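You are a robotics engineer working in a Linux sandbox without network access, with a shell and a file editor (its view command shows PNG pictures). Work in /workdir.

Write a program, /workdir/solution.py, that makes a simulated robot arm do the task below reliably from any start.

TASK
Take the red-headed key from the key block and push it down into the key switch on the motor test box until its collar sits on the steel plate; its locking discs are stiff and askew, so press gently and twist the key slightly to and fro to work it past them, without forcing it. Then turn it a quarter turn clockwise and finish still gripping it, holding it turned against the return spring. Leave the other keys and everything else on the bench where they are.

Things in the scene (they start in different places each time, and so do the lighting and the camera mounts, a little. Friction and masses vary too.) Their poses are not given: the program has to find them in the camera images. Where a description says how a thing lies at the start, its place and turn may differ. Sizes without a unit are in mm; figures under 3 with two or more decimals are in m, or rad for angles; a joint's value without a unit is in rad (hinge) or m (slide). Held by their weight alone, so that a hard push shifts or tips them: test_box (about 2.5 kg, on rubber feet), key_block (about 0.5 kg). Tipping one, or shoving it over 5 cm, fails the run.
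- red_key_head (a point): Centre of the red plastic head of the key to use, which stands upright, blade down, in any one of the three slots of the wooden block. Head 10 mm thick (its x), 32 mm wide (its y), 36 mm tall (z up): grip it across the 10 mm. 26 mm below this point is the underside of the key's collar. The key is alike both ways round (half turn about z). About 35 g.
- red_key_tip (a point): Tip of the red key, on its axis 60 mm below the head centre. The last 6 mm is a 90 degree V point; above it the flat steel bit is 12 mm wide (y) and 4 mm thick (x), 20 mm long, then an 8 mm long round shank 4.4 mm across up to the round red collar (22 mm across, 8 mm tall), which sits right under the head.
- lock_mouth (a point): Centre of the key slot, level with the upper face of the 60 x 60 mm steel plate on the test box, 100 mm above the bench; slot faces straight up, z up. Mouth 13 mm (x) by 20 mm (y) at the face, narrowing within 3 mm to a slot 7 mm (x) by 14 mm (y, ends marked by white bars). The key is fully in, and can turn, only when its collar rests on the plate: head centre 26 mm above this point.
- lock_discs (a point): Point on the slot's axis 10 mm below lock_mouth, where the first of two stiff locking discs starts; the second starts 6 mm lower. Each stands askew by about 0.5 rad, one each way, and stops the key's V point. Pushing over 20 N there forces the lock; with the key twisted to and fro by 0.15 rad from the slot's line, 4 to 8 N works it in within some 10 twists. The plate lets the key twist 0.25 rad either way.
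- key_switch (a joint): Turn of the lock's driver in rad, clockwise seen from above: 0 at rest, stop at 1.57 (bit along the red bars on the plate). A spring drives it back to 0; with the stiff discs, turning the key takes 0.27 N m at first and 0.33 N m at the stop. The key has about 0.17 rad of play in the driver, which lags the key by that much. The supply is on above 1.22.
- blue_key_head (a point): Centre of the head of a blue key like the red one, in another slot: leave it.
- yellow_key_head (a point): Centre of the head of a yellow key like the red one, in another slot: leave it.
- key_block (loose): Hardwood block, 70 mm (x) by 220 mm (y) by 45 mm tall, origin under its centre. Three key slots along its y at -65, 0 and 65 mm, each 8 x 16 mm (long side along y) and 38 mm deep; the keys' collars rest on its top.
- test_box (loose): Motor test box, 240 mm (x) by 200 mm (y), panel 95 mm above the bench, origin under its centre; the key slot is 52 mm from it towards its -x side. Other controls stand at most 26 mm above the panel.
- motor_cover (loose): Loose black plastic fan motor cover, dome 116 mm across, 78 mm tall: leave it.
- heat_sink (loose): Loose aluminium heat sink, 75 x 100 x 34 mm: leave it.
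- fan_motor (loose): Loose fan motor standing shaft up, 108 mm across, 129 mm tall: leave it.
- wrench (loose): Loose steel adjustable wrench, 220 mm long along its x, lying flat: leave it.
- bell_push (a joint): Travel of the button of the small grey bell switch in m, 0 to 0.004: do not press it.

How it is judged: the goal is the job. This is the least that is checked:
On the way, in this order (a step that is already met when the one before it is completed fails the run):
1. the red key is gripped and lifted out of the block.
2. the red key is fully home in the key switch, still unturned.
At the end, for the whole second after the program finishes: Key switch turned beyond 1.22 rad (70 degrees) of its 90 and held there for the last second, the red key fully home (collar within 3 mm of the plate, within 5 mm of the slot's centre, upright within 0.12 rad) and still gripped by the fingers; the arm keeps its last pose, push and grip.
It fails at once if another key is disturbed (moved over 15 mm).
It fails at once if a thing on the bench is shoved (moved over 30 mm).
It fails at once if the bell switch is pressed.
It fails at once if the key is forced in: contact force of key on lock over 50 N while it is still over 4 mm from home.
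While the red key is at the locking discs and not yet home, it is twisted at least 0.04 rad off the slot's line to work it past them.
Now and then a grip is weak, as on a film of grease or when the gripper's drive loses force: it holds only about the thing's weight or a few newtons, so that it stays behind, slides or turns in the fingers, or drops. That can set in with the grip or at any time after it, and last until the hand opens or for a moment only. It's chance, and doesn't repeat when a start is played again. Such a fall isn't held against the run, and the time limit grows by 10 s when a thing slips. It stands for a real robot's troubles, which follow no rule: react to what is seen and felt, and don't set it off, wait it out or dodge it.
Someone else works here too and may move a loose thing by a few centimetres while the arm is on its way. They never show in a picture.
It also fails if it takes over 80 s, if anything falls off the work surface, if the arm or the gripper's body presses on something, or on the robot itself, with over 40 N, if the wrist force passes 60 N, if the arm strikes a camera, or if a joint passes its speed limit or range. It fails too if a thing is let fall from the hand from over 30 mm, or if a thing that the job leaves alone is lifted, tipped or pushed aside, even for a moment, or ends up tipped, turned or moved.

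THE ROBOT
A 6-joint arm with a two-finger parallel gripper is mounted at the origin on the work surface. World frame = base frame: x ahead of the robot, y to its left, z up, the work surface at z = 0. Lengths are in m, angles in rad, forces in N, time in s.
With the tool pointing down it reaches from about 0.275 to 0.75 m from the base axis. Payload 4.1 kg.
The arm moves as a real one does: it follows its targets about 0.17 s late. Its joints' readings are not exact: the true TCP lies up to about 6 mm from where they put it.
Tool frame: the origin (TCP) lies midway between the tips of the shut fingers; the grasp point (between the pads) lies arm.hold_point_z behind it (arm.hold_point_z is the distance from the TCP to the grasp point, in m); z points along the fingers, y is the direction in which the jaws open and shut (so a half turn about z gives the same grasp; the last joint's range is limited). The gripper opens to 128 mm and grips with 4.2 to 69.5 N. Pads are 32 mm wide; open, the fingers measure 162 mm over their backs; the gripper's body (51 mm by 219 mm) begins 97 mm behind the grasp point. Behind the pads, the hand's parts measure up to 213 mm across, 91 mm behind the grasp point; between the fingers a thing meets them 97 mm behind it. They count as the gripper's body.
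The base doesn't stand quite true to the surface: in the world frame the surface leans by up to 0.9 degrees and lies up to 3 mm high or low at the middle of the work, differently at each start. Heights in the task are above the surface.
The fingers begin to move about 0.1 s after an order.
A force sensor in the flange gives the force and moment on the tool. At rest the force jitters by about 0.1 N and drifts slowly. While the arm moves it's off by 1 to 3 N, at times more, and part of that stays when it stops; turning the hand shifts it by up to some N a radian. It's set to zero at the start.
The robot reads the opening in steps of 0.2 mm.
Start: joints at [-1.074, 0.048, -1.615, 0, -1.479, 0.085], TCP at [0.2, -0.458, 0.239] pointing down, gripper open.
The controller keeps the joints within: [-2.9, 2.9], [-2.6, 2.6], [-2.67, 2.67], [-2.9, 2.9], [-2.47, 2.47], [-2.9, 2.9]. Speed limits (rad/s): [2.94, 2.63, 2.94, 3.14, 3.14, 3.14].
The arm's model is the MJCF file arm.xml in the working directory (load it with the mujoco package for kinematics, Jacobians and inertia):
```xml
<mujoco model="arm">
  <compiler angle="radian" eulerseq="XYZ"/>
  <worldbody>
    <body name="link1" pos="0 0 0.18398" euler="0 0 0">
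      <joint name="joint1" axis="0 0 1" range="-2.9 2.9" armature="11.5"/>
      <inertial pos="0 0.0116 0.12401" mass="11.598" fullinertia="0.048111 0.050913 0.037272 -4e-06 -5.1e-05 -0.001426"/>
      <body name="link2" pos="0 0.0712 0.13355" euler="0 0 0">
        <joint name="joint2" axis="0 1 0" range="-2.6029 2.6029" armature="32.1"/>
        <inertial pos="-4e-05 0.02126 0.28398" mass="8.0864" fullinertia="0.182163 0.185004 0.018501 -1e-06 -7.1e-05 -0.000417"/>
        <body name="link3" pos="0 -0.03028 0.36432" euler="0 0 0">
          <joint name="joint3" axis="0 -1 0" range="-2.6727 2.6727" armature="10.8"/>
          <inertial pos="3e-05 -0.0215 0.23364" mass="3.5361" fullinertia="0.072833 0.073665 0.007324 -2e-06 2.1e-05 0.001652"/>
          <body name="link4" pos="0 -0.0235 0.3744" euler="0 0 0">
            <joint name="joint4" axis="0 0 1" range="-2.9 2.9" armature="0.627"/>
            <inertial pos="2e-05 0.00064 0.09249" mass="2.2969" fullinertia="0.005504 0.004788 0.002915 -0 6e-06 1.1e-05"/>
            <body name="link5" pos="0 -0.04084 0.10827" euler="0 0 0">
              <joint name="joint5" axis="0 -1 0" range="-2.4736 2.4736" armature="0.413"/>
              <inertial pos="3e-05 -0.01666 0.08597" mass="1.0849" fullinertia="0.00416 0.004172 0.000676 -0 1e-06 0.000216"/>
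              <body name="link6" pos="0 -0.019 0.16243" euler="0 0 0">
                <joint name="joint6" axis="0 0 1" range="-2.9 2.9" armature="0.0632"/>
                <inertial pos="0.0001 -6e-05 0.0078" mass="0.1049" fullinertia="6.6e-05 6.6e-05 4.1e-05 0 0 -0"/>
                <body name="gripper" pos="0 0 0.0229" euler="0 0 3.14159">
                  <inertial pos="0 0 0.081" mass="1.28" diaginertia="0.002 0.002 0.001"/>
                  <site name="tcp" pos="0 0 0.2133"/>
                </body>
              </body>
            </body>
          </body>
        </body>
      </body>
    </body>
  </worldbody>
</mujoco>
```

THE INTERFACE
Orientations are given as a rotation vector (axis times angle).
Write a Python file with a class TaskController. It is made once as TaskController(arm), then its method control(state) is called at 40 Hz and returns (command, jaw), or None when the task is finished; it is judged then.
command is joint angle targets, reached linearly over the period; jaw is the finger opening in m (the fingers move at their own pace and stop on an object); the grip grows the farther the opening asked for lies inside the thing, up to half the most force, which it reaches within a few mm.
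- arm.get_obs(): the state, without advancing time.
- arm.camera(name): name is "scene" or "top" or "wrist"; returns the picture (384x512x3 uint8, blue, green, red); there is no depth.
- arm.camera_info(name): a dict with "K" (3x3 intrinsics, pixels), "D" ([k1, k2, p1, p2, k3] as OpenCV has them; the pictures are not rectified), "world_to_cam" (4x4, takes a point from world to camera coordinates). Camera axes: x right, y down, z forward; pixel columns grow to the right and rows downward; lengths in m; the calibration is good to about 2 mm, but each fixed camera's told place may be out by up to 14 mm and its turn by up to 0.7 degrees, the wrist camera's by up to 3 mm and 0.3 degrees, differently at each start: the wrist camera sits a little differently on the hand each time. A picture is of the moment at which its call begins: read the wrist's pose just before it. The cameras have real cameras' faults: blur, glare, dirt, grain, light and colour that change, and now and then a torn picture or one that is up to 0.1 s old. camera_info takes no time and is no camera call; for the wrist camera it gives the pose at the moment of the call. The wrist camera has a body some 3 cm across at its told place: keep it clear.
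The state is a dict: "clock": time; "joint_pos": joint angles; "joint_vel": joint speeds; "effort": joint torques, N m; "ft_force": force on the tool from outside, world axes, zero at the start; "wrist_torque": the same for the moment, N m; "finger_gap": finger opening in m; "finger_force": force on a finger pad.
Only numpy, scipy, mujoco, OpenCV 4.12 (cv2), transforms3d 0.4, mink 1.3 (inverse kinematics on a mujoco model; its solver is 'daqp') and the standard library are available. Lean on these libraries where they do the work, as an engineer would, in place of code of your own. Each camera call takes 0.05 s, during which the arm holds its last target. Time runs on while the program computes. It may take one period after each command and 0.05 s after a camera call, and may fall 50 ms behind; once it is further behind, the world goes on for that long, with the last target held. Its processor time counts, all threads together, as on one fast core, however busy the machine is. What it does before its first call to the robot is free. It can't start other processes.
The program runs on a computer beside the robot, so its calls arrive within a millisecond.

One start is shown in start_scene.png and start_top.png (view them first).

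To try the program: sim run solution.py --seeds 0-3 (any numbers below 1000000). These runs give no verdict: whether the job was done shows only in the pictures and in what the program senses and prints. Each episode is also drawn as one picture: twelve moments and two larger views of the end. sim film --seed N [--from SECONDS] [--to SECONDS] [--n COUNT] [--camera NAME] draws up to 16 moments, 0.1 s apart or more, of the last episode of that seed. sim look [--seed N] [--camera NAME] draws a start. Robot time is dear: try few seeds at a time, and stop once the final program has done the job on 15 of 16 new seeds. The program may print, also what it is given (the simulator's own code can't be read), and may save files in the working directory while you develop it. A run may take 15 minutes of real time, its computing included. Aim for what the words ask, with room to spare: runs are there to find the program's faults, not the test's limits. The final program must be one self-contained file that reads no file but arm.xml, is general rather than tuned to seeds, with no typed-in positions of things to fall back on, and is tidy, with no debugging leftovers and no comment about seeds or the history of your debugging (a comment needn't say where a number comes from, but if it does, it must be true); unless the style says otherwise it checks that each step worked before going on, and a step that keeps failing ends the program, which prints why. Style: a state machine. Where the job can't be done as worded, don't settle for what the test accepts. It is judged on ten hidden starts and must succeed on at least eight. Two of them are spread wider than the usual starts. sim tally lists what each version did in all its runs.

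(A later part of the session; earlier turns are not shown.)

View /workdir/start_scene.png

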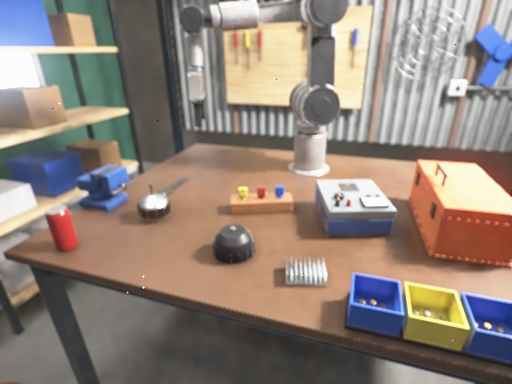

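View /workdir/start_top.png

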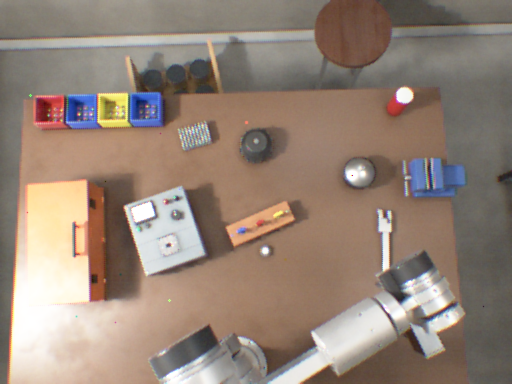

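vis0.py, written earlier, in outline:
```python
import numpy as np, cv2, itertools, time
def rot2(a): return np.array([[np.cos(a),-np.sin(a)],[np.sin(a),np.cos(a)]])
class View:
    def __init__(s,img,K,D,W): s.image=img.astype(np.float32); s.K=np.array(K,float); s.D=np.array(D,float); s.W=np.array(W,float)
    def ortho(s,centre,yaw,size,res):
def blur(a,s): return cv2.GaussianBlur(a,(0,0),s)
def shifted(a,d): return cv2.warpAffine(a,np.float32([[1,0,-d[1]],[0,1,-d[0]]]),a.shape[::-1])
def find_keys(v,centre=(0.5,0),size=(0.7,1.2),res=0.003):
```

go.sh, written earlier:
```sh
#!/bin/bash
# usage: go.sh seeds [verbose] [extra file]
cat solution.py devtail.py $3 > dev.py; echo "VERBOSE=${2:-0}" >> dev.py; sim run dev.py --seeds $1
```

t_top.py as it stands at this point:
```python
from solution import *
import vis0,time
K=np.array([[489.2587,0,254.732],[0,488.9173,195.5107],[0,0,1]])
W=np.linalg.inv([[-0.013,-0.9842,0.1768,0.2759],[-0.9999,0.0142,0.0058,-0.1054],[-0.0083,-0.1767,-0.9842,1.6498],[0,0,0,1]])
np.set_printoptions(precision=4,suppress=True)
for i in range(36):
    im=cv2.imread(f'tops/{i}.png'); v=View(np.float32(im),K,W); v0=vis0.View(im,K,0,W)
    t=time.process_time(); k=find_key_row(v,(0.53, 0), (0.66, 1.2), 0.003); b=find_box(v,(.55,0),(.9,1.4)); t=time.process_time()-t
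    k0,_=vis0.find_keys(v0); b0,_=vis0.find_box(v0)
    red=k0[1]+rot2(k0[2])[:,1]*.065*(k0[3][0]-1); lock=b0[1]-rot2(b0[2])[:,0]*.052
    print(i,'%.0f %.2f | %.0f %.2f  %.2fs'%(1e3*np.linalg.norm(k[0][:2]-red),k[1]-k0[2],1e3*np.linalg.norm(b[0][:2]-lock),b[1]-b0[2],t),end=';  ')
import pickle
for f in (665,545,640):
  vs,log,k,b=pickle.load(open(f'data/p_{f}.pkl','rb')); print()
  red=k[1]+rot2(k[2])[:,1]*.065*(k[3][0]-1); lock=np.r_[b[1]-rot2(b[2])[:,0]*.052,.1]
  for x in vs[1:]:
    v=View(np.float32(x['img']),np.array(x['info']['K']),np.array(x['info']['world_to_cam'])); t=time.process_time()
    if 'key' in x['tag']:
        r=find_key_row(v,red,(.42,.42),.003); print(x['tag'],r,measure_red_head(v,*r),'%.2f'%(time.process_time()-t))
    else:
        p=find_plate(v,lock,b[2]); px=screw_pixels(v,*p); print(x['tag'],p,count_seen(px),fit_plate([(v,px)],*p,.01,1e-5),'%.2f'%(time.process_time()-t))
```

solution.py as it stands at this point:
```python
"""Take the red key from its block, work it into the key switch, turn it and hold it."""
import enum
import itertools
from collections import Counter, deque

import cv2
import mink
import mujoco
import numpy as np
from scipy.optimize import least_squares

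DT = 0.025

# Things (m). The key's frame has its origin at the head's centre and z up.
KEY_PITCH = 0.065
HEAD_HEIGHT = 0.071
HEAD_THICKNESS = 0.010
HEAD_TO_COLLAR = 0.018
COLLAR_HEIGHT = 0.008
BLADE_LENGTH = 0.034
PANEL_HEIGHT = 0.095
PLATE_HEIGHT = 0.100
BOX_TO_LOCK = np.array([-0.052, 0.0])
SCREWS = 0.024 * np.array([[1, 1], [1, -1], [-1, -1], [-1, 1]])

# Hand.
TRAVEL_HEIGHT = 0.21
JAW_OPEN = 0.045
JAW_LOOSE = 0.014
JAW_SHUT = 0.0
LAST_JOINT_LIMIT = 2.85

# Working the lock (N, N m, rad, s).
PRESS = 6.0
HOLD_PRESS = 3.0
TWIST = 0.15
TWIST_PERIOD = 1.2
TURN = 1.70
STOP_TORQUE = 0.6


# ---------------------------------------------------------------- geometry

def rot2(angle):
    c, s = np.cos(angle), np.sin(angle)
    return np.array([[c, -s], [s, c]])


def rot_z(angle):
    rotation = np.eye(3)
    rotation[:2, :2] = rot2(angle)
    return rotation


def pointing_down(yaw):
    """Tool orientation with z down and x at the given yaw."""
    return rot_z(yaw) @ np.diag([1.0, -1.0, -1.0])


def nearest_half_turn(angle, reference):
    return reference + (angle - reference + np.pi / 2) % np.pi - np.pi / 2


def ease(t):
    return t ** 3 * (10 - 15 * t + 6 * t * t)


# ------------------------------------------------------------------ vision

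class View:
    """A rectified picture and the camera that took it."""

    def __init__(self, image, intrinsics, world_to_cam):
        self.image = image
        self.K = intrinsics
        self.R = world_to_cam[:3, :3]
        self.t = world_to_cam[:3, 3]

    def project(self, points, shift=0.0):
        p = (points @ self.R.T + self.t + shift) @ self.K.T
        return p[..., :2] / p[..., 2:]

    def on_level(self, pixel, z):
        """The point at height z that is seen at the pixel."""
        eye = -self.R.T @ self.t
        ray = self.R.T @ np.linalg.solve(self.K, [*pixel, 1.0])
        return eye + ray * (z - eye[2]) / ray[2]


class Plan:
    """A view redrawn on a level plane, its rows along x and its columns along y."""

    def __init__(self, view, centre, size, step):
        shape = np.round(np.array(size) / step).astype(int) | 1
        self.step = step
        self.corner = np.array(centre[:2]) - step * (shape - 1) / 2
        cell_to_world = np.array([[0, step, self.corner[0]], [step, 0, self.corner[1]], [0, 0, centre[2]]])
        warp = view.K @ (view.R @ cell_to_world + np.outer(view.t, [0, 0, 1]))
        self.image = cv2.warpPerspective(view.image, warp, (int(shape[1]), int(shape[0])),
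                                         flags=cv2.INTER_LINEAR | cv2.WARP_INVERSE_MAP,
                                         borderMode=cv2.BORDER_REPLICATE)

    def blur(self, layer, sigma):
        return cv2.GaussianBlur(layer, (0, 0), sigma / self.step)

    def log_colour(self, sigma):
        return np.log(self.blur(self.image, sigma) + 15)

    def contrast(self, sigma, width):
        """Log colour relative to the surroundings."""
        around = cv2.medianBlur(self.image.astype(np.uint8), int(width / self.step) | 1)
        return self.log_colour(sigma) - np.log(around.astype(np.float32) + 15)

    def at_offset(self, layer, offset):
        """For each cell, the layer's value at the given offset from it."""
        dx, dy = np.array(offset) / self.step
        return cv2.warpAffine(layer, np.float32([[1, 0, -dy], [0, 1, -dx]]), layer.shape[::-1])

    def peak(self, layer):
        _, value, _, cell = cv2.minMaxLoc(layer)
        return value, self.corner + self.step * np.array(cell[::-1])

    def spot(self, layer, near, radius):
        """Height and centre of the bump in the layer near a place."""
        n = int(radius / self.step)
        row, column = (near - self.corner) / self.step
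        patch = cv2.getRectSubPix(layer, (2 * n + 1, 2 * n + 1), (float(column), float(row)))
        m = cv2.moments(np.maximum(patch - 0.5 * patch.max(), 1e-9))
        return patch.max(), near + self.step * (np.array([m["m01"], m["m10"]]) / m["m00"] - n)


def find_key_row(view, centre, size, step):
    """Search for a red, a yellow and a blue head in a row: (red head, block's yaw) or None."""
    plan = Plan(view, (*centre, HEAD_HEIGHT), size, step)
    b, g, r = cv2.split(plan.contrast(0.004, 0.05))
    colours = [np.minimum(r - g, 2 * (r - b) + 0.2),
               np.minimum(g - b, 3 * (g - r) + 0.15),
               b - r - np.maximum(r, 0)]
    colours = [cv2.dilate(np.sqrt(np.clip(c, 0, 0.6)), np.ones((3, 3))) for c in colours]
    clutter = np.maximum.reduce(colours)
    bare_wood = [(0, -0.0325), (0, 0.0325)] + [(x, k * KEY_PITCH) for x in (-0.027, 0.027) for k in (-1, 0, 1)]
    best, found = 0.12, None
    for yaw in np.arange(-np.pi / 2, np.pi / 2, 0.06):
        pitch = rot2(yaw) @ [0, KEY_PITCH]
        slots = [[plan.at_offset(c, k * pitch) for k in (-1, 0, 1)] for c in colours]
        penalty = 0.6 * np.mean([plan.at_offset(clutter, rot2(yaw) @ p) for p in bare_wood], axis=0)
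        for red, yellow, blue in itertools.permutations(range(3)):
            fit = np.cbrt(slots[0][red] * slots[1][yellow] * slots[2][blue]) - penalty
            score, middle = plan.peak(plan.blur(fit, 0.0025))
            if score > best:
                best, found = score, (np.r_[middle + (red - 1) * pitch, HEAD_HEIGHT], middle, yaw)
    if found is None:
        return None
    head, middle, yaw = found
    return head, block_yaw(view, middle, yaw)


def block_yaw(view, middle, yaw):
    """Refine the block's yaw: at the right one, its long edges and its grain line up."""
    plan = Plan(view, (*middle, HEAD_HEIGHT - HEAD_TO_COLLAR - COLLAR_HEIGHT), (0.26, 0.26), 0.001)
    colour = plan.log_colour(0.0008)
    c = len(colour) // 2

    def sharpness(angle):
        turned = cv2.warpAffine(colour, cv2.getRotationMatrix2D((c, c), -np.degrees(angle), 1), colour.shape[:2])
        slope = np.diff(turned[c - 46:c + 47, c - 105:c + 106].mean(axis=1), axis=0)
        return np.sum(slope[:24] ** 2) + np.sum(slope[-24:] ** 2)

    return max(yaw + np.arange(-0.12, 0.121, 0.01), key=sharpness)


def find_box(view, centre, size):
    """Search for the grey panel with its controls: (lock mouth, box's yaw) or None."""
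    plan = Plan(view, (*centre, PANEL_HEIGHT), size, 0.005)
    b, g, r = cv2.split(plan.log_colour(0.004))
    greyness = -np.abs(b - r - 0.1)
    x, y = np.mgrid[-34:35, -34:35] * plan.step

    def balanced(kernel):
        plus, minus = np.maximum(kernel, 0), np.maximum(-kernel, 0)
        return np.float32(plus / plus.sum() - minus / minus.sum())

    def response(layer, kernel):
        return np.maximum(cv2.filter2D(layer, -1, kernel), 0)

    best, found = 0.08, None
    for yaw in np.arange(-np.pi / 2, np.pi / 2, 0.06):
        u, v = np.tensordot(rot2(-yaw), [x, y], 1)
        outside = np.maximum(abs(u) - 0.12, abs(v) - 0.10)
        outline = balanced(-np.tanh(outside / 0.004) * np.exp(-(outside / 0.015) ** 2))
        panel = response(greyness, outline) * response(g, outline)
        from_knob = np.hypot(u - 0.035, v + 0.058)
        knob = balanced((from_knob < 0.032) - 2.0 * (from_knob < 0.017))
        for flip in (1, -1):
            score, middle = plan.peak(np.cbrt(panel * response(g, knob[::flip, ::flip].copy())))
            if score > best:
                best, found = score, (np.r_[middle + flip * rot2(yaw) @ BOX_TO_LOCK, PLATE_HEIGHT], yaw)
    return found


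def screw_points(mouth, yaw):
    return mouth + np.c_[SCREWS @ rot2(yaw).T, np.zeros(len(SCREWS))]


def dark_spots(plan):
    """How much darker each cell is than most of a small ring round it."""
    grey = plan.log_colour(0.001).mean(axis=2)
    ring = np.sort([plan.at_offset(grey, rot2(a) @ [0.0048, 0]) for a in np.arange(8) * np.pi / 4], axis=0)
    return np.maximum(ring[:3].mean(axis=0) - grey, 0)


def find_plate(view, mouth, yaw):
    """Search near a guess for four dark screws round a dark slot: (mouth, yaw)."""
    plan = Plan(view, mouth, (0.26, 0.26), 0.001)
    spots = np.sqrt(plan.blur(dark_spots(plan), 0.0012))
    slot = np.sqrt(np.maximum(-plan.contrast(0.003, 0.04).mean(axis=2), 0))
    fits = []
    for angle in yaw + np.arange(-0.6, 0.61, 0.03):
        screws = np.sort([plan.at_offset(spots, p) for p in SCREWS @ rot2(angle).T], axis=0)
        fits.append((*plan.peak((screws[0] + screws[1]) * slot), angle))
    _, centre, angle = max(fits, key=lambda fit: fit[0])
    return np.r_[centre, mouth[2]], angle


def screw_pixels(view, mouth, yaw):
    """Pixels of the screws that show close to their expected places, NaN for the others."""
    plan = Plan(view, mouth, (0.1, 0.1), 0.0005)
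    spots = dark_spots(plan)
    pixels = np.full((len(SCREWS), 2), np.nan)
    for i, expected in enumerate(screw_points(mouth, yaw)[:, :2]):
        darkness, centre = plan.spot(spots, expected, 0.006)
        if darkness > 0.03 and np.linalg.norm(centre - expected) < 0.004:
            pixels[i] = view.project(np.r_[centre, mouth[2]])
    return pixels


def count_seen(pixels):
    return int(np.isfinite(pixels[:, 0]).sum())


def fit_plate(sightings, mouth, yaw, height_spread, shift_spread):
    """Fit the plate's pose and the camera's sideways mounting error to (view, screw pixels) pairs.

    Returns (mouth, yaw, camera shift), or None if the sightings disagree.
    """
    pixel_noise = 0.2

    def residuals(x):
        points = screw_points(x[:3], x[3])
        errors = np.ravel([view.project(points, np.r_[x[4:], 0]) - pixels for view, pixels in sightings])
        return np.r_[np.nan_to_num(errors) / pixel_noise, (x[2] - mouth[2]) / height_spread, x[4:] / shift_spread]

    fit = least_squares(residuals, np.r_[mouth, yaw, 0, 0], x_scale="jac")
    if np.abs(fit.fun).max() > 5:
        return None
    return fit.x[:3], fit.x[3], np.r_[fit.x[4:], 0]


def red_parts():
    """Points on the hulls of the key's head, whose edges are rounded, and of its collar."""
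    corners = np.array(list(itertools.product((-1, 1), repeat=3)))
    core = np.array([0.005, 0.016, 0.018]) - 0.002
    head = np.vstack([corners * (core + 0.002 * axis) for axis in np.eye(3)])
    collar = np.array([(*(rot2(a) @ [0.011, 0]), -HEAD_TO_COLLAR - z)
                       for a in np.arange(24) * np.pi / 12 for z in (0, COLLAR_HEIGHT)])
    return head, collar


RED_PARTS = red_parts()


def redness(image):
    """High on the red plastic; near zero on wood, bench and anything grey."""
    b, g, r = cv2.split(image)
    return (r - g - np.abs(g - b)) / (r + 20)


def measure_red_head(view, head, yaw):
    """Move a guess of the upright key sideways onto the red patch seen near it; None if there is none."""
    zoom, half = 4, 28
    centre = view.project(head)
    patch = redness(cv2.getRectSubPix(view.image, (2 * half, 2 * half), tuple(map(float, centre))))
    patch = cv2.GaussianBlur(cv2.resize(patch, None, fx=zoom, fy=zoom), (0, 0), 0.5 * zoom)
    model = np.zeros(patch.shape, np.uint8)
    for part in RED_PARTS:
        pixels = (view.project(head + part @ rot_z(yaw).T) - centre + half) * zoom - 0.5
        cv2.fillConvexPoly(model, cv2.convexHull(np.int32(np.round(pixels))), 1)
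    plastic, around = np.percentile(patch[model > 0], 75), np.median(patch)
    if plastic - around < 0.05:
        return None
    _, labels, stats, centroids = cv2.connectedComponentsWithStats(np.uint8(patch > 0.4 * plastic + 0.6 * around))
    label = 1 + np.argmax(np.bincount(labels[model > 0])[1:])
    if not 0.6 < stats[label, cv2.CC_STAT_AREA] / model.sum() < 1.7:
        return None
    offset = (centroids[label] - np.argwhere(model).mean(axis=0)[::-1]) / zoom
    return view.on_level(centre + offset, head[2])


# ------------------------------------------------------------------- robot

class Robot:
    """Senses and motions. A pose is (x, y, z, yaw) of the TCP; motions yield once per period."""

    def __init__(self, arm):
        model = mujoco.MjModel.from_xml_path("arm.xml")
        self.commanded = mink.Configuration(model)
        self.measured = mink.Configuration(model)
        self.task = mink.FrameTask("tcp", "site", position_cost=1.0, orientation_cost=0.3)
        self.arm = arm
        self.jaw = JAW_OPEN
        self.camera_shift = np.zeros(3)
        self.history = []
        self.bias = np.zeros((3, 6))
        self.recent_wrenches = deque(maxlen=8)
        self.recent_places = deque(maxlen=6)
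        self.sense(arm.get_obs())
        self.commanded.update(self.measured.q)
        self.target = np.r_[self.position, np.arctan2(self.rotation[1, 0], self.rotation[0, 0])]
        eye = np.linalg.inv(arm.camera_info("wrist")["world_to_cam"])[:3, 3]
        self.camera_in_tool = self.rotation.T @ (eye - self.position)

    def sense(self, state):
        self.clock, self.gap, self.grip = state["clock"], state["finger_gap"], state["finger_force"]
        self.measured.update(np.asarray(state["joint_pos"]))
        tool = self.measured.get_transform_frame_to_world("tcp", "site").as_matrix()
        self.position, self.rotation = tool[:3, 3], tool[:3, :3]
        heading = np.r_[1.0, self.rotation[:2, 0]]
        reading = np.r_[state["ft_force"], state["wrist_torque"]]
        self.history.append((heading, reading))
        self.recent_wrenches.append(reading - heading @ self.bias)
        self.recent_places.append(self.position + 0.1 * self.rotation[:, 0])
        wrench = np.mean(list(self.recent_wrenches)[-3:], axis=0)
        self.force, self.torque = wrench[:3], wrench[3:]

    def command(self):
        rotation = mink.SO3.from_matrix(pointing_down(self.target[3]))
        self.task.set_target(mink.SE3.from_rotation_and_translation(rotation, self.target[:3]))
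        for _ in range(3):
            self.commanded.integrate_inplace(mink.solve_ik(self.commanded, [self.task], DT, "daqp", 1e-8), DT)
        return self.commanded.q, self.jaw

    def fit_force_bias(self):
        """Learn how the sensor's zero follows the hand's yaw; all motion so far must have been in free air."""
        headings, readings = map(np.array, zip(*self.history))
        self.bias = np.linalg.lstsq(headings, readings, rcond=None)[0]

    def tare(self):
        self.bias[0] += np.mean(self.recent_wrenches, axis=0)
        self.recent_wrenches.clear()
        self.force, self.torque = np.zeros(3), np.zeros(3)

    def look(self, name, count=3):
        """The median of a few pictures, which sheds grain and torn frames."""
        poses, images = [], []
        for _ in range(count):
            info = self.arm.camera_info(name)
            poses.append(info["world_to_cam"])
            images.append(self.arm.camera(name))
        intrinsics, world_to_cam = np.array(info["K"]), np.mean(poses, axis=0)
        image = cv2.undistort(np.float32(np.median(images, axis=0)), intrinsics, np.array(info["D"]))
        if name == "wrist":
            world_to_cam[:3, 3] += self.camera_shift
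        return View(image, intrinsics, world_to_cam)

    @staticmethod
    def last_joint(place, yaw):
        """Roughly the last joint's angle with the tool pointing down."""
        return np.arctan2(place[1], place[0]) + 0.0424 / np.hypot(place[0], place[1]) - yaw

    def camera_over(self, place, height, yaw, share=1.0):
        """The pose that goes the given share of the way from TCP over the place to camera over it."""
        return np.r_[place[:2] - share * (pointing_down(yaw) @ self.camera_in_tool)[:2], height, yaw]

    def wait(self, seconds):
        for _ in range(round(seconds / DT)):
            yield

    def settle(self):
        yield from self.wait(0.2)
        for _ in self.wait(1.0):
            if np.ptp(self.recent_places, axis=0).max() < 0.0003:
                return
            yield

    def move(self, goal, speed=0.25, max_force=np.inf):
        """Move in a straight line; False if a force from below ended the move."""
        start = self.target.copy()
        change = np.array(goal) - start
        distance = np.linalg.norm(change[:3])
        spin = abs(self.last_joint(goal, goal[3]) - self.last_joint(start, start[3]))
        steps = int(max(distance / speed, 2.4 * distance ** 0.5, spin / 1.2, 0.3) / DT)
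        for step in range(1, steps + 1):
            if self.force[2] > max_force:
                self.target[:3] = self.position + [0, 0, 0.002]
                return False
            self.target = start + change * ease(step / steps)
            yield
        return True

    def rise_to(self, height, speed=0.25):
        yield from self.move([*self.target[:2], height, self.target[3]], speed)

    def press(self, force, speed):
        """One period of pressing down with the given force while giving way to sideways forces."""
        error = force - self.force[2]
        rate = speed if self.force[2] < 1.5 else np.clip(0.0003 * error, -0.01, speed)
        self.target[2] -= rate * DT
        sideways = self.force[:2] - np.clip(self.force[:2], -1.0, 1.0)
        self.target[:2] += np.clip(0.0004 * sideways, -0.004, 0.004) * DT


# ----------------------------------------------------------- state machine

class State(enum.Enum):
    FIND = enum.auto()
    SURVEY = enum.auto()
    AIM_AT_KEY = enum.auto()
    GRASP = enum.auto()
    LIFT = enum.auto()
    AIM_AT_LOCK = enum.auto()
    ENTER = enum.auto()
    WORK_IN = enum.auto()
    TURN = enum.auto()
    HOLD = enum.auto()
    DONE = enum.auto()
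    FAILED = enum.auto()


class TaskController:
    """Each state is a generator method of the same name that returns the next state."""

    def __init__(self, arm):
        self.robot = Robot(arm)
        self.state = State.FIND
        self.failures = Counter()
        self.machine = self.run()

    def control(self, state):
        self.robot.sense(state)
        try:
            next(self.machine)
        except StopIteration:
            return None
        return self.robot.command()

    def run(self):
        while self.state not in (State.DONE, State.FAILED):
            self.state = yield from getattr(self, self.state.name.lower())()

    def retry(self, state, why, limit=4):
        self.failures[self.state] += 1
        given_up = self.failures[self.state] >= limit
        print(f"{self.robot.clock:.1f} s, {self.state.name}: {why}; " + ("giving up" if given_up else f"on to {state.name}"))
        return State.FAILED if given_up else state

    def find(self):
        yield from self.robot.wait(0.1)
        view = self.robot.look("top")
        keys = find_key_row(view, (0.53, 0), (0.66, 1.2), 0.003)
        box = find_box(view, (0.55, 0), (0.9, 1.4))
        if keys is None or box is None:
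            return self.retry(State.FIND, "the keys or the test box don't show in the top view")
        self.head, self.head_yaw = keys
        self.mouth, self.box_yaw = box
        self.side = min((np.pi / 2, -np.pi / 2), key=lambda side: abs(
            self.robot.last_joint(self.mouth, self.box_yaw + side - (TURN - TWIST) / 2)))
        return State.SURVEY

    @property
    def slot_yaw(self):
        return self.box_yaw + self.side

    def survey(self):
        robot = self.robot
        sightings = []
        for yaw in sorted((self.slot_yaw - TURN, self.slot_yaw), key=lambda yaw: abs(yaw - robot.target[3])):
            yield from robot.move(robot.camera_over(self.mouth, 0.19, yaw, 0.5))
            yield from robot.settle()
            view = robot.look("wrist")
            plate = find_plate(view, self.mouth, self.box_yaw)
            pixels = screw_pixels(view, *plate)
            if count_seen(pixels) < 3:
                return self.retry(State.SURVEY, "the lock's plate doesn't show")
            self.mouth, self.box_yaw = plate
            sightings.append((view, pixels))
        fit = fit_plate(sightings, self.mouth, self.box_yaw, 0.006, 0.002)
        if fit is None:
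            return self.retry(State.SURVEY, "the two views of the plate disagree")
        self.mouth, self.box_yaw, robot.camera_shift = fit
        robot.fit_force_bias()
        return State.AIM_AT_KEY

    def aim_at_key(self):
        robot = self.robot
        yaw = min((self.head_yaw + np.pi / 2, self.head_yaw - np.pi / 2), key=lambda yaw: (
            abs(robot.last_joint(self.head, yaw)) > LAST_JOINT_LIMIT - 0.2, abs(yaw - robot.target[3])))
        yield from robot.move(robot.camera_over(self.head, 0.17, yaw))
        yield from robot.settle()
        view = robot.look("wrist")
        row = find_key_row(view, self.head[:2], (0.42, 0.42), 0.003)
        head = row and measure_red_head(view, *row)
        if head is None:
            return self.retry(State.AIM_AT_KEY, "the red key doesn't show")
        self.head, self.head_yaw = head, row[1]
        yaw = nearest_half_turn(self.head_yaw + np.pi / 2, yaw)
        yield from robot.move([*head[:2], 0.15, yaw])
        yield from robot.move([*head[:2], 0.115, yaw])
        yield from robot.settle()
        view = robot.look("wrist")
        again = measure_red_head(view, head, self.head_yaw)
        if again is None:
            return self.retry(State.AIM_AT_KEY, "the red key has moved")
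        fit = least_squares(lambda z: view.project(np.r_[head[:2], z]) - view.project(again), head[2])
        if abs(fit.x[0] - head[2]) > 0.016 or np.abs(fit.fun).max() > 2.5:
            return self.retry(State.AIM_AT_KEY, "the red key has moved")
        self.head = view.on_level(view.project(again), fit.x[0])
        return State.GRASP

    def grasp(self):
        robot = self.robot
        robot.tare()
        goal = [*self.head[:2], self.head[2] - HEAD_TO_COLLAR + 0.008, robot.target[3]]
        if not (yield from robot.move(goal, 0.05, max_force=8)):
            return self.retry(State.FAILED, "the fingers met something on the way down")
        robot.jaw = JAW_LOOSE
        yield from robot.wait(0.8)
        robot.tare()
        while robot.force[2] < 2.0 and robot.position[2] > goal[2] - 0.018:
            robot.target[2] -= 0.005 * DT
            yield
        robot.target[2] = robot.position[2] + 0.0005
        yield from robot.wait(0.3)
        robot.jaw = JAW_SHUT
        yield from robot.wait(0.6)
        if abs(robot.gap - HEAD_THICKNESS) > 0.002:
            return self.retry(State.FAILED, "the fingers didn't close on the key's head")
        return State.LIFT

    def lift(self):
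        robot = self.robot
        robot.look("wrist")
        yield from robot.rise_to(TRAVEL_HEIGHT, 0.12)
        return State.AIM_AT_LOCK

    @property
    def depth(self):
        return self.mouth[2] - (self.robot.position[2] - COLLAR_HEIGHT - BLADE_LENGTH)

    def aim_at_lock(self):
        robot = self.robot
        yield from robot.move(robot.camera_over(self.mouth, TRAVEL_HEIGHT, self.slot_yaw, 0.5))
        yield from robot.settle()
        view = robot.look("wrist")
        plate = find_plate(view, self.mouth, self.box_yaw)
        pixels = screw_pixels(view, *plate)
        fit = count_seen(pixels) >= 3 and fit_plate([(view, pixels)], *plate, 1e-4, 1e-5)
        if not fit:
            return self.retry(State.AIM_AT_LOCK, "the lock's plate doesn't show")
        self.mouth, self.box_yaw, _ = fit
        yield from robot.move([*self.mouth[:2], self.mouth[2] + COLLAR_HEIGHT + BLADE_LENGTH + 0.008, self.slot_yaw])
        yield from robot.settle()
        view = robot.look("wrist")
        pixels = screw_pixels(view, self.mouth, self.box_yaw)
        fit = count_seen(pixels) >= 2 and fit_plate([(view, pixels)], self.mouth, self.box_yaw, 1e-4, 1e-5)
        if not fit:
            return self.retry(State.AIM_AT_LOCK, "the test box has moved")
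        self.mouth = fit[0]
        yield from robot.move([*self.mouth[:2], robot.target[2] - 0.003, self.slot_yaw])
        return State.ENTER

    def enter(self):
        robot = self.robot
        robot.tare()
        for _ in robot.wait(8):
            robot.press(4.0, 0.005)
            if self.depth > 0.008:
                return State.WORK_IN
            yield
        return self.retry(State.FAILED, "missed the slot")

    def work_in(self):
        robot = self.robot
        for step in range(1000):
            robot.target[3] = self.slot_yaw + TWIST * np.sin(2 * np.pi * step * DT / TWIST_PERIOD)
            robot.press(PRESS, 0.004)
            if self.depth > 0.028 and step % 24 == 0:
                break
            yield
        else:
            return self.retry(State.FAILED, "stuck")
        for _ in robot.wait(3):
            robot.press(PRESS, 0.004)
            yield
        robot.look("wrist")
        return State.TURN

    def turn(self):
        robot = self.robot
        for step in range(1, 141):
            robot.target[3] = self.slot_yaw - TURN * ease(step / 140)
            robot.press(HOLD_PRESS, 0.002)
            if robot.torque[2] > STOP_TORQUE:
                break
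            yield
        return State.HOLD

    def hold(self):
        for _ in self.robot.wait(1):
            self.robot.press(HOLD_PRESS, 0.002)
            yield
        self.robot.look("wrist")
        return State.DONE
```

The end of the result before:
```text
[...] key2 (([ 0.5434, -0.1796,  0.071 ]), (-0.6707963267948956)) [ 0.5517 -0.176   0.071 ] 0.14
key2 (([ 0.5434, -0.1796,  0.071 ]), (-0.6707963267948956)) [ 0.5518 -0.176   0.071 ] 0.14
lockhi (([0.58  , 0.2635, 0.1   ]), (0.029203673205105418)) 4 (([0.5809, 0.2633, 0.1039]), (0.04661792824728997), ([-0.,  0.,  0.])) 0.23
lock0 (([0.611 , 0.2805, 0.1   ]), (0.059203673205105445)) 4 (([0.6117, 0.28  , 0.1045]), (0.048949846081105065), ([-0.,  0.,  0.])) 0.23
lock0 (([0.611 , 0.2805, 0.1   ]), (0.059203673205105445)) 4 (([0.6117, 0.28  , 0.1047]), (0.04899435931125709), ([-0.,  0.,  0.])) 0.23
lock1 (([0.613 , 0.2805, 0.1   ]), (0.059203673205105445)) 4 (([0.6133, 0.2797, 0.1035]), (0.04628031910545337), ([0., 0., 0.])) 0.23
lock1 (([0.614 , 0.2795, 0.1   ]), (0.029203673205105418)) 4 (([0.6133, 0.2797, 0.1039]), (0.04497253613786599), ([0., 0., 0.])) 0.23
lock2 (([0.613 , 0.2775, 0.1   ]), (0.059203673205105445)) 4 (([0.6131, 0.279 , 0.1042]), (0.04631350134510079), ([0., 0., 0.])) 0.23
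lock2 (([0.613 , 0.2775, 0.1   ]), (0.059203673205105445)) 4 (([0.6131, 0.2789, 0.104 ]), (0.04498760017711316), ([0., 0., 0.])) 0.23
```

```bash
cd /workdir; python3 - <<'E'
import re
s=open('solution.py').read()
def rep(a,b):
    global s
    assert s.count(a)==1,a
    s=s.replace(a,b)
def between(a,b,new):
    global s
    i=s.index(a); j=s.index(b,i); s=s[:i]+new+s[j:]
rep("greyness = -np.abs(b - r - 0.1)","greyness = np.minimum(b - r, 0.15)")
between("        from_knob =","    return found\n\n\ndef screw_points",'''        from_knob = np.hypot(u - 0.035, v + 0.058)
        knob = balanced((from_knob < 0.032) - 2.0 * (from_knob < 0.017))
        from_dial = np.maximum(abs(u - 0.078) - 0.025, abs(v - 0.052) - 0.032)
        meter = balanced(2.0 * (from_dial < 0) - (from_dial < 0.008))
        for flip in (1, -1):
            controls = response(g, knob[::flip, ::flip].copy()) * response(g, meter[::flip, ::flip].copy())
            score, middle = plan.peak((panel * controls) ** 0.25)
            if score > best:
                best, found = score, (np.r_[middle + flip * rot2(yaw) @ BOX_TO_LOCK, PLATE_HEIGHT], yaw)
''')
between("def dark_spots","def count_seen",'''def find_plate(view, mouth, yaw):
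    """Search near a guess for the plate's screws, bars and slot: (mouth, yaw) or None."""
    plan = Plan(view, mouth, (0.24, 0.24), 0.001)

    def detail(layer):
        return plan.blur(layer, 0.0008) - plan.blur(layer, 0.003)

    picture = np.tanh(detail(plan.log_colour(0.0005)[..., 1]) / 0.08)
    x, y = np.mgrid[-28:29, -28:29] * plan.step
    best, found = 0.5, None
    for angle in yaw + np.arange(-0.6, 0.61, 0.03):
        u, v = np.abs(np.tensordot(rot2(-angle), [x, y], 1))
        screws = np.hypot(u - SCREWS[0, 0], v - SCREWS[0, 1]) < 0.003
        slot = (u < 0.006) & (v < 0.0095)
        red_bars = (abs(u - 0.021) < 0.005) & (v < 0.001)
        white_bars = (abs(v - 0.021) < 0.005) & (u < 0.001)
        template = detail(np.float32(0.4 * white_bars - 0.6 * red_bars - 0.6 * slot - screws))
        match = cv2.matchTemplate(picture, template, cv2.TM_CCOEFF_NORMED)
        score, centre = plan.peak(np.pad(match, len(template) // 2))
        if score > best:
            best, found = score, (np.r_[centre, mouth[2]], angle)
    return found


def screw_pixels(view, mouth, yaw):
    """Pixels of the screws that show close to their expected places, NaN for the others."""
    plan = Plan(view, mouth, (0.1, 0.1), 0.0005)
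    grey = plan.log_colour(0.001).mean(axis=2)
    ring = np.sort([plan.at_offset(grey, rot2(a) @ [0.0048, 0]) for a in np.arange(8) * np.pi / 4], axis=0)
    spots = np.maximum(ring[:4].mean(axis=0) - grey, 0)
    pixels = np.full((len(SCREWS), 2), np.nan)
    for i, expected in enumerate(screw_points(mouth, yaw)[:, :2]):
        darkness, centre = plan.spot(spots, expected, 0.006)
        if darkness > 0.05 and np.linalg.norm(centre - expected) < 0.004:
            pixels[i] = view.project(np.r_[centre, mouth[2]])
    return pixels


''')
rep("    return head, block_yaw(view, middle, yaw)","    return head, middle, block_yaw(view, middle, yaw)")
rep("(red head, block's yaw) or None","(red head, block's middle, its yaw) or None")
rep("self.head, self.head_yaw = keys","self.head, self.block, self.head_yaw = keys")
rep('''        for yaw in sorted((self.slot_yaw - TURN, self.slot_yaw), key=lambda yaw: abs(yaw - robot.target[3])):
            yield from robot.move(robot.camera_over(self.mouth, 0.19, yaw, 0.5))''','''        yaws = sorted((self.slot_yaw - TURN, self.slot_yaw), key=lambda yaw: abs(yaw - robot.target[3]))
        for yaw, share in zip(yaws, (1.1, 0.4)):
            yield from robot.move(robot.camera_over(self.mouth, 0.19, yaw, share))''')
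rep('''            pixels = screw_pixels(view, *plate)
            if count_seen(pixels) < 3:''','''            if plate is None or count_seen(pixels := screw_pixels(view, *plate)) < 3:''')
rep('''        pixels = screw_pixels(view, *plate)
        fit = count_seen(pixels) >= 3 and''','''        fit = plate and count_seen(pixels := screw_pixels(view, *plate)) >= 3 and''')
rep("self.slot_yaw, 0.5))","self.slot_yaw, 0.7))")
between("        yield from robot.move(robot.camera_over(self.head, 0.17, yaw))","        yield from robot.move([*head[:2], 0.15, yaw])",'''        yield from robot.move(robot.camera_over(self.block, 0.19, yaw, 1.2))
        yield from robot.settle()
        row = find_key_row(robot.look("wrist"), self.block, (0.34, 0.34), 0.003)
        if row is None:
            return self.retry(State.AIM_AT_KEY, "the keys don't show")
        self.head, self.block, self.head_yaw = row
        yaw = nearest_half_turn(self.head_yaw + np.pi / 2, yaw)
        yield from robot.move(robot.camera_over(self.head, 0.16, yaw))
        yield from robot.settle()
        head = measure_red_head(robot.look("wrist"), self.head, self.head_yaw)
        if head is None:
            return self.retry(State.AIM_AT_KEY, "the red key doesn't show")
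''')
open('solution.py','w').write(s)
E
cat > t_top.py <<'E'
src=open('solution.py').read().replace("    return found\n","    S.append(best); return found\n").replace("    if found is None:\n","    S.append(best)\n    if found is None:\n").replace("best, found = 0.5,","best, found = 0.1,")
S=[]; exec(src)
import vis0,time,sys
K=np.array([[489.2587,0,254.732],[0,488.9173,195.5107],[0,0,1]])
W=np.linalg.inv([[-0.013,-0.9842,0.1768,0.2759],[-0.9999,0.0142,0.0058,-0.1054],[-0.0083,-0.1767,-0.9842,1.6498],[0,0,0,1]])
np.set_printoptions(precision=4,suppress=True)
for i in range(36):
    im=cv2.imread(f'tops/{i}.png'); v=View(np.float32(im),K,W); v0=vis0.View(im,K,0,W)
    k=find_key_row(v,(0.53, 0), (0.66, 1.2), 0.003); b=find_box(v,(.55,0),(.9,1.4))
    k0,_=vis0.find_keys(v0); b0,_=vis0.find_box(v0)
    red=k0[1]+rot2(k0[2])[:,1]*.065*(k0[3][0]-1); lock=b0[1]-rot2(b0[2])[:,0]*.052
    m=np.zeros(im.shape[:2],np.uint8)
    cv2.circle(m,tuple(v.project(np.r_[k0[1],.07]).astype(int).tolist()),38,1,-1);cv2.circle(m,tuple(v.project(np.r_[b0[1],.09]).astype(int).tolist()),52,1,-1)
    v=View(np.float32(cv2.inpaint(im,m,3,cv2.INPAINT_TELEA)),K,W); find_key_row(v,(0.53, 0), (0.66, 1.2), 0.003); find_box(v,(.55,0),(.9,1.4))
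    print(i,'%.0f %.2f | %.0f %.2f'%(1e3*np.linalg.norm(k[0][:2]-red),k[2]-k0[2],1e3*np.linalg.norm(b[0][:2]-lock),b[1]-b0[2]),np.round(S[-4:],2))
import pickle
for f in (665,545,640):
  vs,log,k,b=pickle.load(open(f'data/p_{f}.pkl','rb')); print()
  lock=np.r_[b[1]-rot2(b[2])[:,0]*.052,.1]
  for x in {x['tag']:x for x in vs[1:]}.values():
    v=View(np.float32(x['img']),np.array(x['info']['K']),np.array(x['info']['world_to_cam']))
    if 'key' in x['tag']:
        r=find_key_row(v,k[1],(.34,.34),.003); print(x['tag'],r and measure_red_head(v,r[0],r[2]),'%.2f'%S[-1])
    else:
        p=find_plate(v,lock,b[2]); px=screw_pixels(v,*p); print(x['tag'],p,count_seen(px),fit_plate([(v,px)],*p,.01,1e-5),'%.2f'%S[-1])
E
python3 t_top.py | sed 's/np.float64//g; s/array//g'
```

```text
0 0 0.01 | 3 -0.05 [0.53 0.34 0.38 0.12]
1 0 -0.02 | 7 0.00 [0.52 0.33 0.34 0.17]
2 4 -0.10 | 1 -0.02 [0.51 0.39 0.44 0.18]
3 6 0.02 | 3 -0.06 [0.52 0.34 0.34 0.15]
4 0 0.02 | 1 -0.01 [0.48 0.35 0.36 0.16]
5 4 -0.01 | 3 -0.06 [0.47 0.25 0.34 0.14]
6 1 0.03 | 5 -0.03 [0.49 0.39 0.43 0.17]
7 0 -0.00 | 2 -0.06 [0.56 0.36 0.37 0.24]
8 0 -0.01 | 4 -0.01 [0.51 0.32 0.4  0.14]
9 0 -0.01 | 3 -0.05 [0.38 0.28 0.35 0.14]
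10 0 0.03 | 5 0.01 [0.48 0.34 0.37 0.16]
11 0 -0.00 | 6 -0.05 [0.31 0.18 0.24 0.09]
12 3 -0.06 | 2 -0.03 [0.45 0.37 0.35 0.29]
13 3 0.04 | 6 -0.04 [0.45 0.26 0.34 0.13]
14 3 0.02 | 6 0.07 [0.51 0.2  0.32 0.17]
15 4 -0.05 | 2 -0.04 [0.47 0.34 0.41 0.16]
16 3 -0.02 | 5 -0.05 [0.43 0.35 0.37 0.15]
17 7 -0.04 | 7 -0.01 [0.48 0.34 0.39 0.15]
18 3 0.02 | 9 -0.05 [0.44 0.23 0.34 0.2 ]
19 3 0.03 | 4 -0.02 [0.48 0.36 0.37 0.14]
20 4 -0.03 | 1 0.01 [0.52 0.34 0.38 0.15]
21 0 0.01 | 2 -0.04 [0.53 0.35 0.38 0.16]
22 3 0.03 | 5 0.02 [0.5  0.38 0.4  0.16]
23 3 0.01 | 6 -0.06 [0.54 0.38 0.33 0.16]
24 3 0.03 | 7 0.01 [0.48 0.36 0.38 0.21]
25 7 0.00 | 9 -0.08 [0.47 0.29 0.38 0.2 ]
26 4 -0.02 | 5 -0.05 [0.51 0.33 0.39 0.16]
27 3 0.03 | 7 -0.07 [0.52 0.33 0.42 0.19]
28 0 0.05 | 1 -0.01 [0.47 0.3  0.33 0.12]
29 0 -0.08 | 3 -0.05 [0.51 0.32 0.38 0.17]
30 1 -0.04 | 6 -0.05 [0.5  0.37 0.44 0.23]
31 3 0.02 | 0 0.00 [0.52 0.36 0.37 0.13]
32 1 -0.01 | 3 -0.04 [0.47 0.29 0.33 0.13]
33 3 0.03 | 1 -0.01 [0.49 0.41 0.36 0.18]
34 3 -0.04 | 1 -0.01 [0.49 0.39 0.46 0.19]
35 4 -0.05 | 6 -0.05 [0.51 0.36 0.37 0.17]

keyhi [0.493  0.0078 0.071 ] 0.47
key0 [0.4929 0.007  0.071 ] 0.45
key1 [0.4948 0.0067 0.071 ] 0.48
key2 [0.495  0.0061 0.071 ] 0.47
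lockhi (([ 0.605 , -0.1973,  0.1   ]), (0.30920367320510567)) 4 (([ 0.6058, -0.1975,  0.1013]), (0.31890272384369656), ([-0.,  0.,  0.])) 0.57
lock0 (([ 0.605 , -0.1983,  0.1   ]), (0.30920367320510567)) 2 (([ 0.6054, -0.1988,  0.1007]), (0.30923632587787214), ([0., 0., 0.])) 0.40
lock1 (([ 0.607 , -0.1983,  0.1   ]), (0.30920367320510567)) 4 (([ 0.607 , -0.1987,  0.1017]), (0.2953919439033778), ([0., 0., 0.])) 0.58
lock2 (([ 0.606 , -0.1993,  0.1   ]), (0.27920367320510564)) 2 (([ 0.6071, -0.1994,  0.1005]), (0.29795841046338467), ([-0.,  0.,  0.])) 0.42

keyhi [0.6037 0.3634 0.071 ] 0.45
key0 [0.6045 0.3636 0.071 ] 0.38
key1 [0.6031 0.366  0.071 ] 0.46
key2 [0.6037 0.3674 0.071 ] 0.32
lockhi (([ 0.485 , -0.2753,  0.1   ]), (0.30920367320510567)) 4 (([ 0.4851, -0.276 ,  0.1026]), (0.3073755836545895), ([-0.,  0.,  0.])) 0.52
lock0 (([ 0.541 , -0.1883,  0.1   ]), (0.699203673205106)) 1 (([ 0.5403, -0.1881,  0.1   ]), (0.704353400318665), ([-0.,  0.,  0.])) 0.29
lock1 (([ 0.465 , -0.2843,  0.1   ]), (0.30920367320510567)) 4 (([ 0.4653, -0.2844,  0.1012]), (0.2955219229673936), ([-0.,  0.,  0.])) 0.64
lock2 (([ 0.465 , -0.2853,  0.1   ]), (0.30920367320510567)) 4 (([ 0.4652, -0.2849,  0.101 ]), (0.30035380209653256), ([-0.,  0.,  0.])) 0.43

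keyhi [ 0.5514 -0.1737  0.071 ] 0.44
key0 [ 0.5513 -0.1739  0.071 ] 0.43
key1 [ 0.5525 -0.1755  0.071 ] 0.43
key2 [ 0.552  -0.1758  0.071 ] 0.20
lockhi (([0.58  , 0.2635, 0.1   ]), (0.059203673205105445)) 4 (([0.5809, 0.2633, 0.1037]), (0.04643029973023765), ([-0.,  0.,  0.])) 0.67
lock0 (([0.611 , 0.2805, 0.1   ]), (0.059203673205105445)) 4 (([0.6117, 0.28  , 0.1045]), (0.04905502699777443), ([-0.,  0.,  0.])) 0.66
lock1 (([0.614 , 0.2805, 0.1   ]), (0.059203673205105445)) 4 (([0.6133, 0.2797, 0.1037]), (0.04471457496275617), ([0., 0., 0.])) 0.69
lock2 (([0.613 , 0.2785, 0.1   ]), (0.059203673205105445)) 4 (([0.6131, 0.2788, 0.1039]), (0.04501440538883798), ([0., 0., 0.])) 0.65
```

```bash
cd /workdir; cat > ed.py <<'E'
s=open('solution.py').read()
def rep(a,b):
    global s
    assert s.count(a)==1,(s.count(a),a)
    s=s.replace(a,b); open('solution.py','w').write(s)
def between(a,b,new):
    global s
    i=s.index(a); j=s.index(b,i) if b else len(s); s=s[:i]+new+s[j:]; open('solution.py','w').write(s)
E
python3 - <<'E'
from ed import *
between("    clutter = np.max","        for red, yellow",'''    warmth = plan.log_colour(0.004) @ np.float32([-1, 0, 1])
    bare_wood = list(itertools.product((-0.018, 0.018), KEY_PITCH * np.array([-1.4, -0.5, 0.5, 1.4])))
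    best, found = 0.1, None
    for yaw in np.arange(-np.pi / 2, np.pi / 2, 0.06):
        pitch = rot2(yaw) @ [0, KEY_PITCH]
        heads = [c - np.maximum(plan.at_offset(c, pitch / 2), plan.at_offset(c, -pitch / 2)) for c in colours]
        heads = [cv2.dilate(np.sqrt(np.clip(h, 0, 0.5)), np.ones((3, 3))) for h in heads]
        slots = [[plan.at_offset(h, k * pitch) for k in (-1, 0, 1)] for h in heads]
        wood = np.array([plan.at_offset(warmth, rot2(yaw) @ p) for p in bare_wood])
        penalty = wood.std(axis=0) + np.maximum(-wood.mean(axis=0), 0)
''')
rep("    colours = [cv2.dilate(np.sqrt(np.clip(c, 0, 0.6)), np.ones((3, 3))) for c in colours]\n","    colours = np.maximum(colours, 0)\n")
E
cat >> t_top.py <<'E'
acc=[]
for f in (665,545,640):
  vs,log,k,b=pickle.load(open(f'data/p_{f}.pkl','rb'))
  lock=np.r_[b[1]-rot2(b[2])[:,0]*.052,.1]
  x=[x for x in vs if x['tag']=='lock1'][0]
  v=View(np.float32(x['img']),np.array(x['info']['K']),np.array(x['info']['world_to_cam'])); p=find_plate(v,lock,b[2]); m,y,_=fit_plate([(v,screw_pixels(v,*p))],*p,.01,1e-5)
  acc.append(vis0.View(x['img'],v.K,0,x['info']['world_to_cam']).ortho(m,y,(.08,.08),.0002))
big=vis0.View(x['img'],v.K,0,x['info']['world_to_cam']).ortho(m+np.r_[rot2(y)[:,0]*.052,0.005],y,(.4,.4),.001)
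cv2.imwrite('m.png',np.uint8(np.hstack(acc+[big])))
E
python3 t_top.py | sed 's/np.float64//g; s/array//g' | grep -v ^lock
```

View /workdir/m.png

```text
0 3 0.01 | 3 -0.05 [0.57 0.34 0.26 0.12]
1 4 -0.02 | 7 0.00 [0.6  0.33 0.23 0.17]
2 4 -0.10 | 1 -0.02 [0.58 0.39 0.35 0.18]
3 9 0.02 | 3 -0.06 [0.61 0.34 0.27 0.15]
4 1 0.02 | 1 -0.01 [0.58 0.35 0.26 0.16]
5 4 -0.01 | 3 -0.06 [0.59 0.25 0.25 0.14]
6 4 0.03 | 5 -0.03 [0.6  0.39 0.35 0.17]
7 3 -0.00 | 2 -0.06 [0.66 0.36 0.27 0.24]
8 3 -0.01 | 4 -0.01 [0.61 0.32 0.24 0.14]
9 3 -0.01 | 3 -0.05 [0.47 0.28 0.34 0.14]
10 1 0.03 | 5 0.01 [0.56 0.34 0.28 0.16]
11 4 -0.00 | 6 -0.05 [0.39 0.18 0.22 0.09]
12 1 -0.06 | 2 -0.03 [0.55 0.37 0.32 0.29]
13 0 0.04 | 6 -0.04 [0.54 0.26 0.3  0.13]
14 6 0.02 | 6 0.07 [0.59 0.2  0.29 0.17]
15 3 -0.05 | 2 -0.04 [0.56 0.34 0.32 0.16]
16 5 -0.02 | 5 -0.05 [0.53 0.35 0.34 0.15]
17 4 -0.04 | 7 -0.01 [0.58 0.34 0.21 0.15]
18 3 0.02 | 9 -0.05 [0.56 0.23 0.27 0.2 ]
19 3 0.03 | 4 -0.02 [0.59 0.36 0.29 0.14]
20 4 -0.03 | 1 0.01 [0.63 0.34 0.28 0.15]
21 0 0.01 | 2 -0.04 [0.63 0.35 0.35 0.16]
22 4 0.03 | 5 0.02 [0.61 0.38 0.26 0.16]
23 3 0.01 | 6 -0.06 [0.63 0.38 0.26 0.16]
24 4 0.03 | 7 0.01 [0.59 0.36 0.26 0.21]
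25 6 -0.00 | 9 -0.08 [0.59 0.29 0.35 0.2 ]
26 3 -0.02 | 5 -0.05 [0.61 0.33 0.35 0.16]
27 4 0.03 | 7 -0.07 [0.61 0.33 0.28 0.19]
28 3 0.05 | 1 -0.01 [0.55 0.3  0.23 0.12]
29 3 -0.08 | 3 -0.05 [0.59 0.32 0.25 0.17]
30 3 -0.04 | 6 -0.05 [0.59 0.37 0.28 0.23]
31 0 0.02 | 0 0.00 [0.63 0.36 0.37 0.13]
32 2 -0.01 | 3 -0.04 [0.59 0.29 0.26 0.13]
33 3 0.03 | 1 -0.01 [0.59 0.41 0.25 0.18]
34 6 -0.04 | 1 -0.01 [0.61 0.39 0.31 0.19]
35 3 -0.05 | 6 -0.05 [0.6  0.36 0.26 0.17]

keyhi [0.4931 0.0078 0.071 ] 0.53
key0 [0.493  0.0069 0.071 ] 0.51
key1 [0.4947 0.0067 0.071 ] 0.51
key2 [0.4949 0.0062 0.071 ] 0.51

keyhi [0.6035 0.3634 0.071 ] 0.52
key0 [0.6045 0.3637 0.071 ] 0.44
key1 [0.6031 0.366  0.071 ] 0.55
key2 [0.6037 0.3674 0.071 ] 0.29

keyhi [ 0.5514 -0.1736  0.071 ] 0.55
key0 [ 0.5513 -0.174   0.071 ] 0.44
key1 [ 0.5525 -0.1755  0.071 ] 0.41
key2 [ 0.5517 -0.1759  0.071 ] 0.25
```

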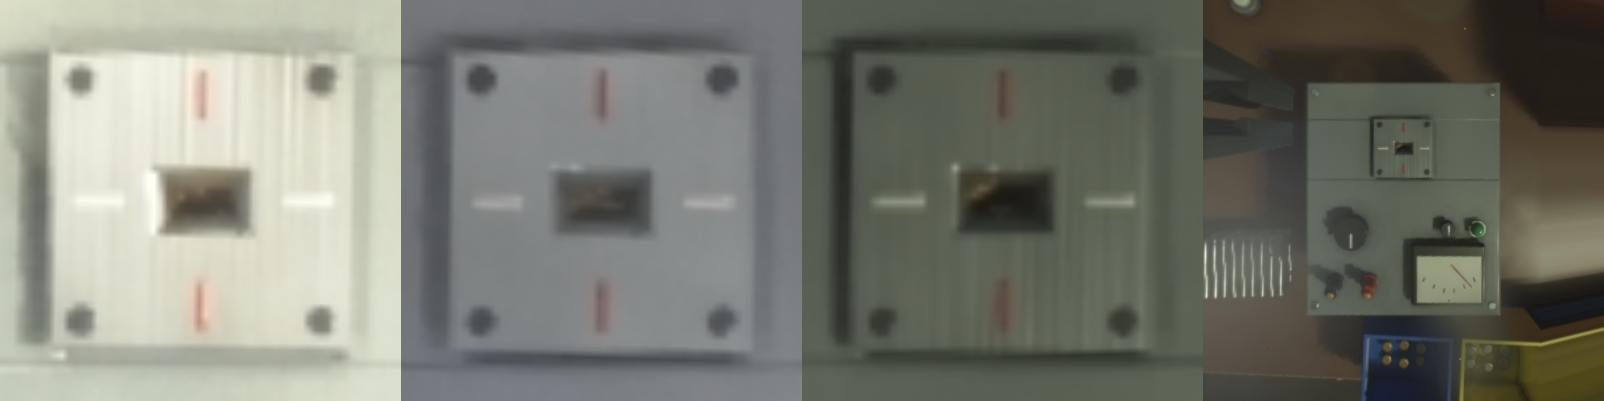

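```bash
cd /workdir; python3 - <<'E'
from ed import *
rep("np.hypot(u - 0.035, v + 0.058)","np.hypot(u - 0.032, v + 0.055)")
rep("abs(u - 0.078) - 0.025, abs(v - 0.052) - 0.032","abs(u - 0.079) - 0.023, abs(v - 0.047) - 0.033")
rep("np.mgrid[-28:29, -28:29]","np.mgrid[-37:38, -37:38]")
rep("- 0.6 * slot - screws))","- 0.6 * slot - screws))[9:-9, 9:-9]")
rep("best, found = 0.5, None","best, found = 0.42, None")
E
python3 t_top.py | awk '/^lock/{print $1,$NF} /^[0-9]/{print $1,$5,$6,$8,$NF}' | tr '\n' ';'; echo
cat > lg.py <<'E'
import pickle,sys,numpy as np
np.set_printoptions(precision=1,suppress=True,linewidth=170,floatmode='fixed',sign=' ')
V,L=pickle.load(open(f'data/r_{sys.argv[1]}.pkl','rb')); a,b,n=float(sys.argv[2]),float(sys.argv[3]),int(sys.argv[4])
for l in [l for l in L if a<=l['t']<=b][::n]:
    print('%.2f %-8s'%(l['t'],l['state'][:8]),l['pos']*1e3,'err',(l['target'][:3]-l['pos'])*1e3,'yaw %.2f d %.1f'%(l['yaw'],l['depth']*1e3),'F',l['F'],'Mz %.2f gap %.1f grip %.1f'%(l['M'][2],l['gap']*1e3,l['grip']))
E
./go.sh 0 1
```

```text
0 6 0.01 0.35 0.12];1 7 0.00 0.34 0.17];2 1 -0.02 0.4 0.18];3 0 0.00 0.34 0.15];4 1 -0.01 0.37 0.15];5 0 0.00 0.25 0.14];6 5 0.03 0.4 0.17];7 5 0.00 0.38 0.21];8 4 -0.01 0.34 0.14];9 6 0.01 0.29 0.13];10 1 0.01 0.35 0.14];11 6 -0.05 0.18 ];12 2 -0.03 0.39 ];13 6 -0.04 0.27 0.13];14 6 0.07 0.22 0.16];15 2 -0.04 0.35 0.16];16 5 0.01 0.35 0.14];17 4 -0.01 0.35 0.15];18 7 0.01 0.23 ];19 1 -0.02 0.38 0.13];20 1 0.01 0.34 0.14];21 1 0.02 0.36 0.15];22 5 0.02 0.39 0.16];23 5 0.00 0.4 0.17];24 7 0.01 0.38 0.18];25 1 -0.02 0.32 ];26 7 0.01 0.36 0.15];27 1 -0.01 0.35 0.19];28 5 -0.01 0.31 0.13];29 3 -0.05 0.33 0.17];30 6 -0.05 0.39 0.22];31 0 0.00 0.38 0.12];32 6 0.02 0.31 0.13];33 1 -0.01 0.41 0.16];34 1 -0.01 0.39 0.17];35 6 -0.05 0.37 0.17];lockhi 0.59;
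seed 0: ran (49.82 s, 0.82 s of it while the program computed)
  peaks (forces smoothed over 0.04 s; joint_speed as a share of its limit): {'wrist_N': 11.73, 'joint_speed': 0.69}
  printed:
    id 20280
    0.0 FIND mouth None head None depth 0.0 shift [0. 0.]
    0.1 SURVEY mouth [ 0.6152 -0.2048  0.1   ] head [0.5058 0.0087 0.071 ] depth -96.3 shift [0. 0.]
    5.4 AIM_AT_KEY mouth [ 0.6067 -0.198   0.1005] head [0.5058 0.0087 0.071 ] depth -47.5 shift [-0.0001  0.0012]
    10.5 GRASP mouth [ 0.6067 -0.198   0.1005] head [0.4948 0.0079 0.0726] depth 26.5 shift [-0.0001  0.0012]
    15.5 LIFT mouth [ 0.6067 -0.198   0.1005] head [0.4948 0.0079 0.0726] depth 89.6 shift [-0.0001  0.0012]
    17.0 AIM_AT_LOCK mouth [ 0.6067 -0.198   0.1005] head [0.4948 0.0079 0.0726] depth -65.0 shift [-0.0001  0.0012]
    20.7 ENTER mouth [ 0.6058 -0.1983  0.1004] head [0.4948 0.0079 0.0726] depth -6.8 shift [-0.0001  0.0012]
    23.5 WORK_IN mouth [ 0.6058 -0.1983  0.1004] head [0.4948 0.0079 0.0726] depth 8.1 shift [-0.0001  0.0012]
    48.5 s, WORK_IN: stuck; on to FAILED
    48.5 FAILED mouth [ 0.6058 -0.1983  0.1004] head [0.4948 0.0079 0.0726] depth 18.8 shift [-0.0001  0.0012]
seed 0 drawn, picture: /workdir/pics/film_6_0.png
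1 run
Traceback (most recent call last):
  File "/workdir/t_top.py", line 25, in <module>
    p=find_plate(v,lock,b[2]); px=screw_pixels(v,*p); print(x['tag'],p,count_seen(px),fit_plate([(v,px)],*p,.01,1e-5),'%.2f'%S[-1])
                                  ~~~~~~~~~~~~^^^^^^
TypeError: Value after * must be an iterable, not NoneType
```

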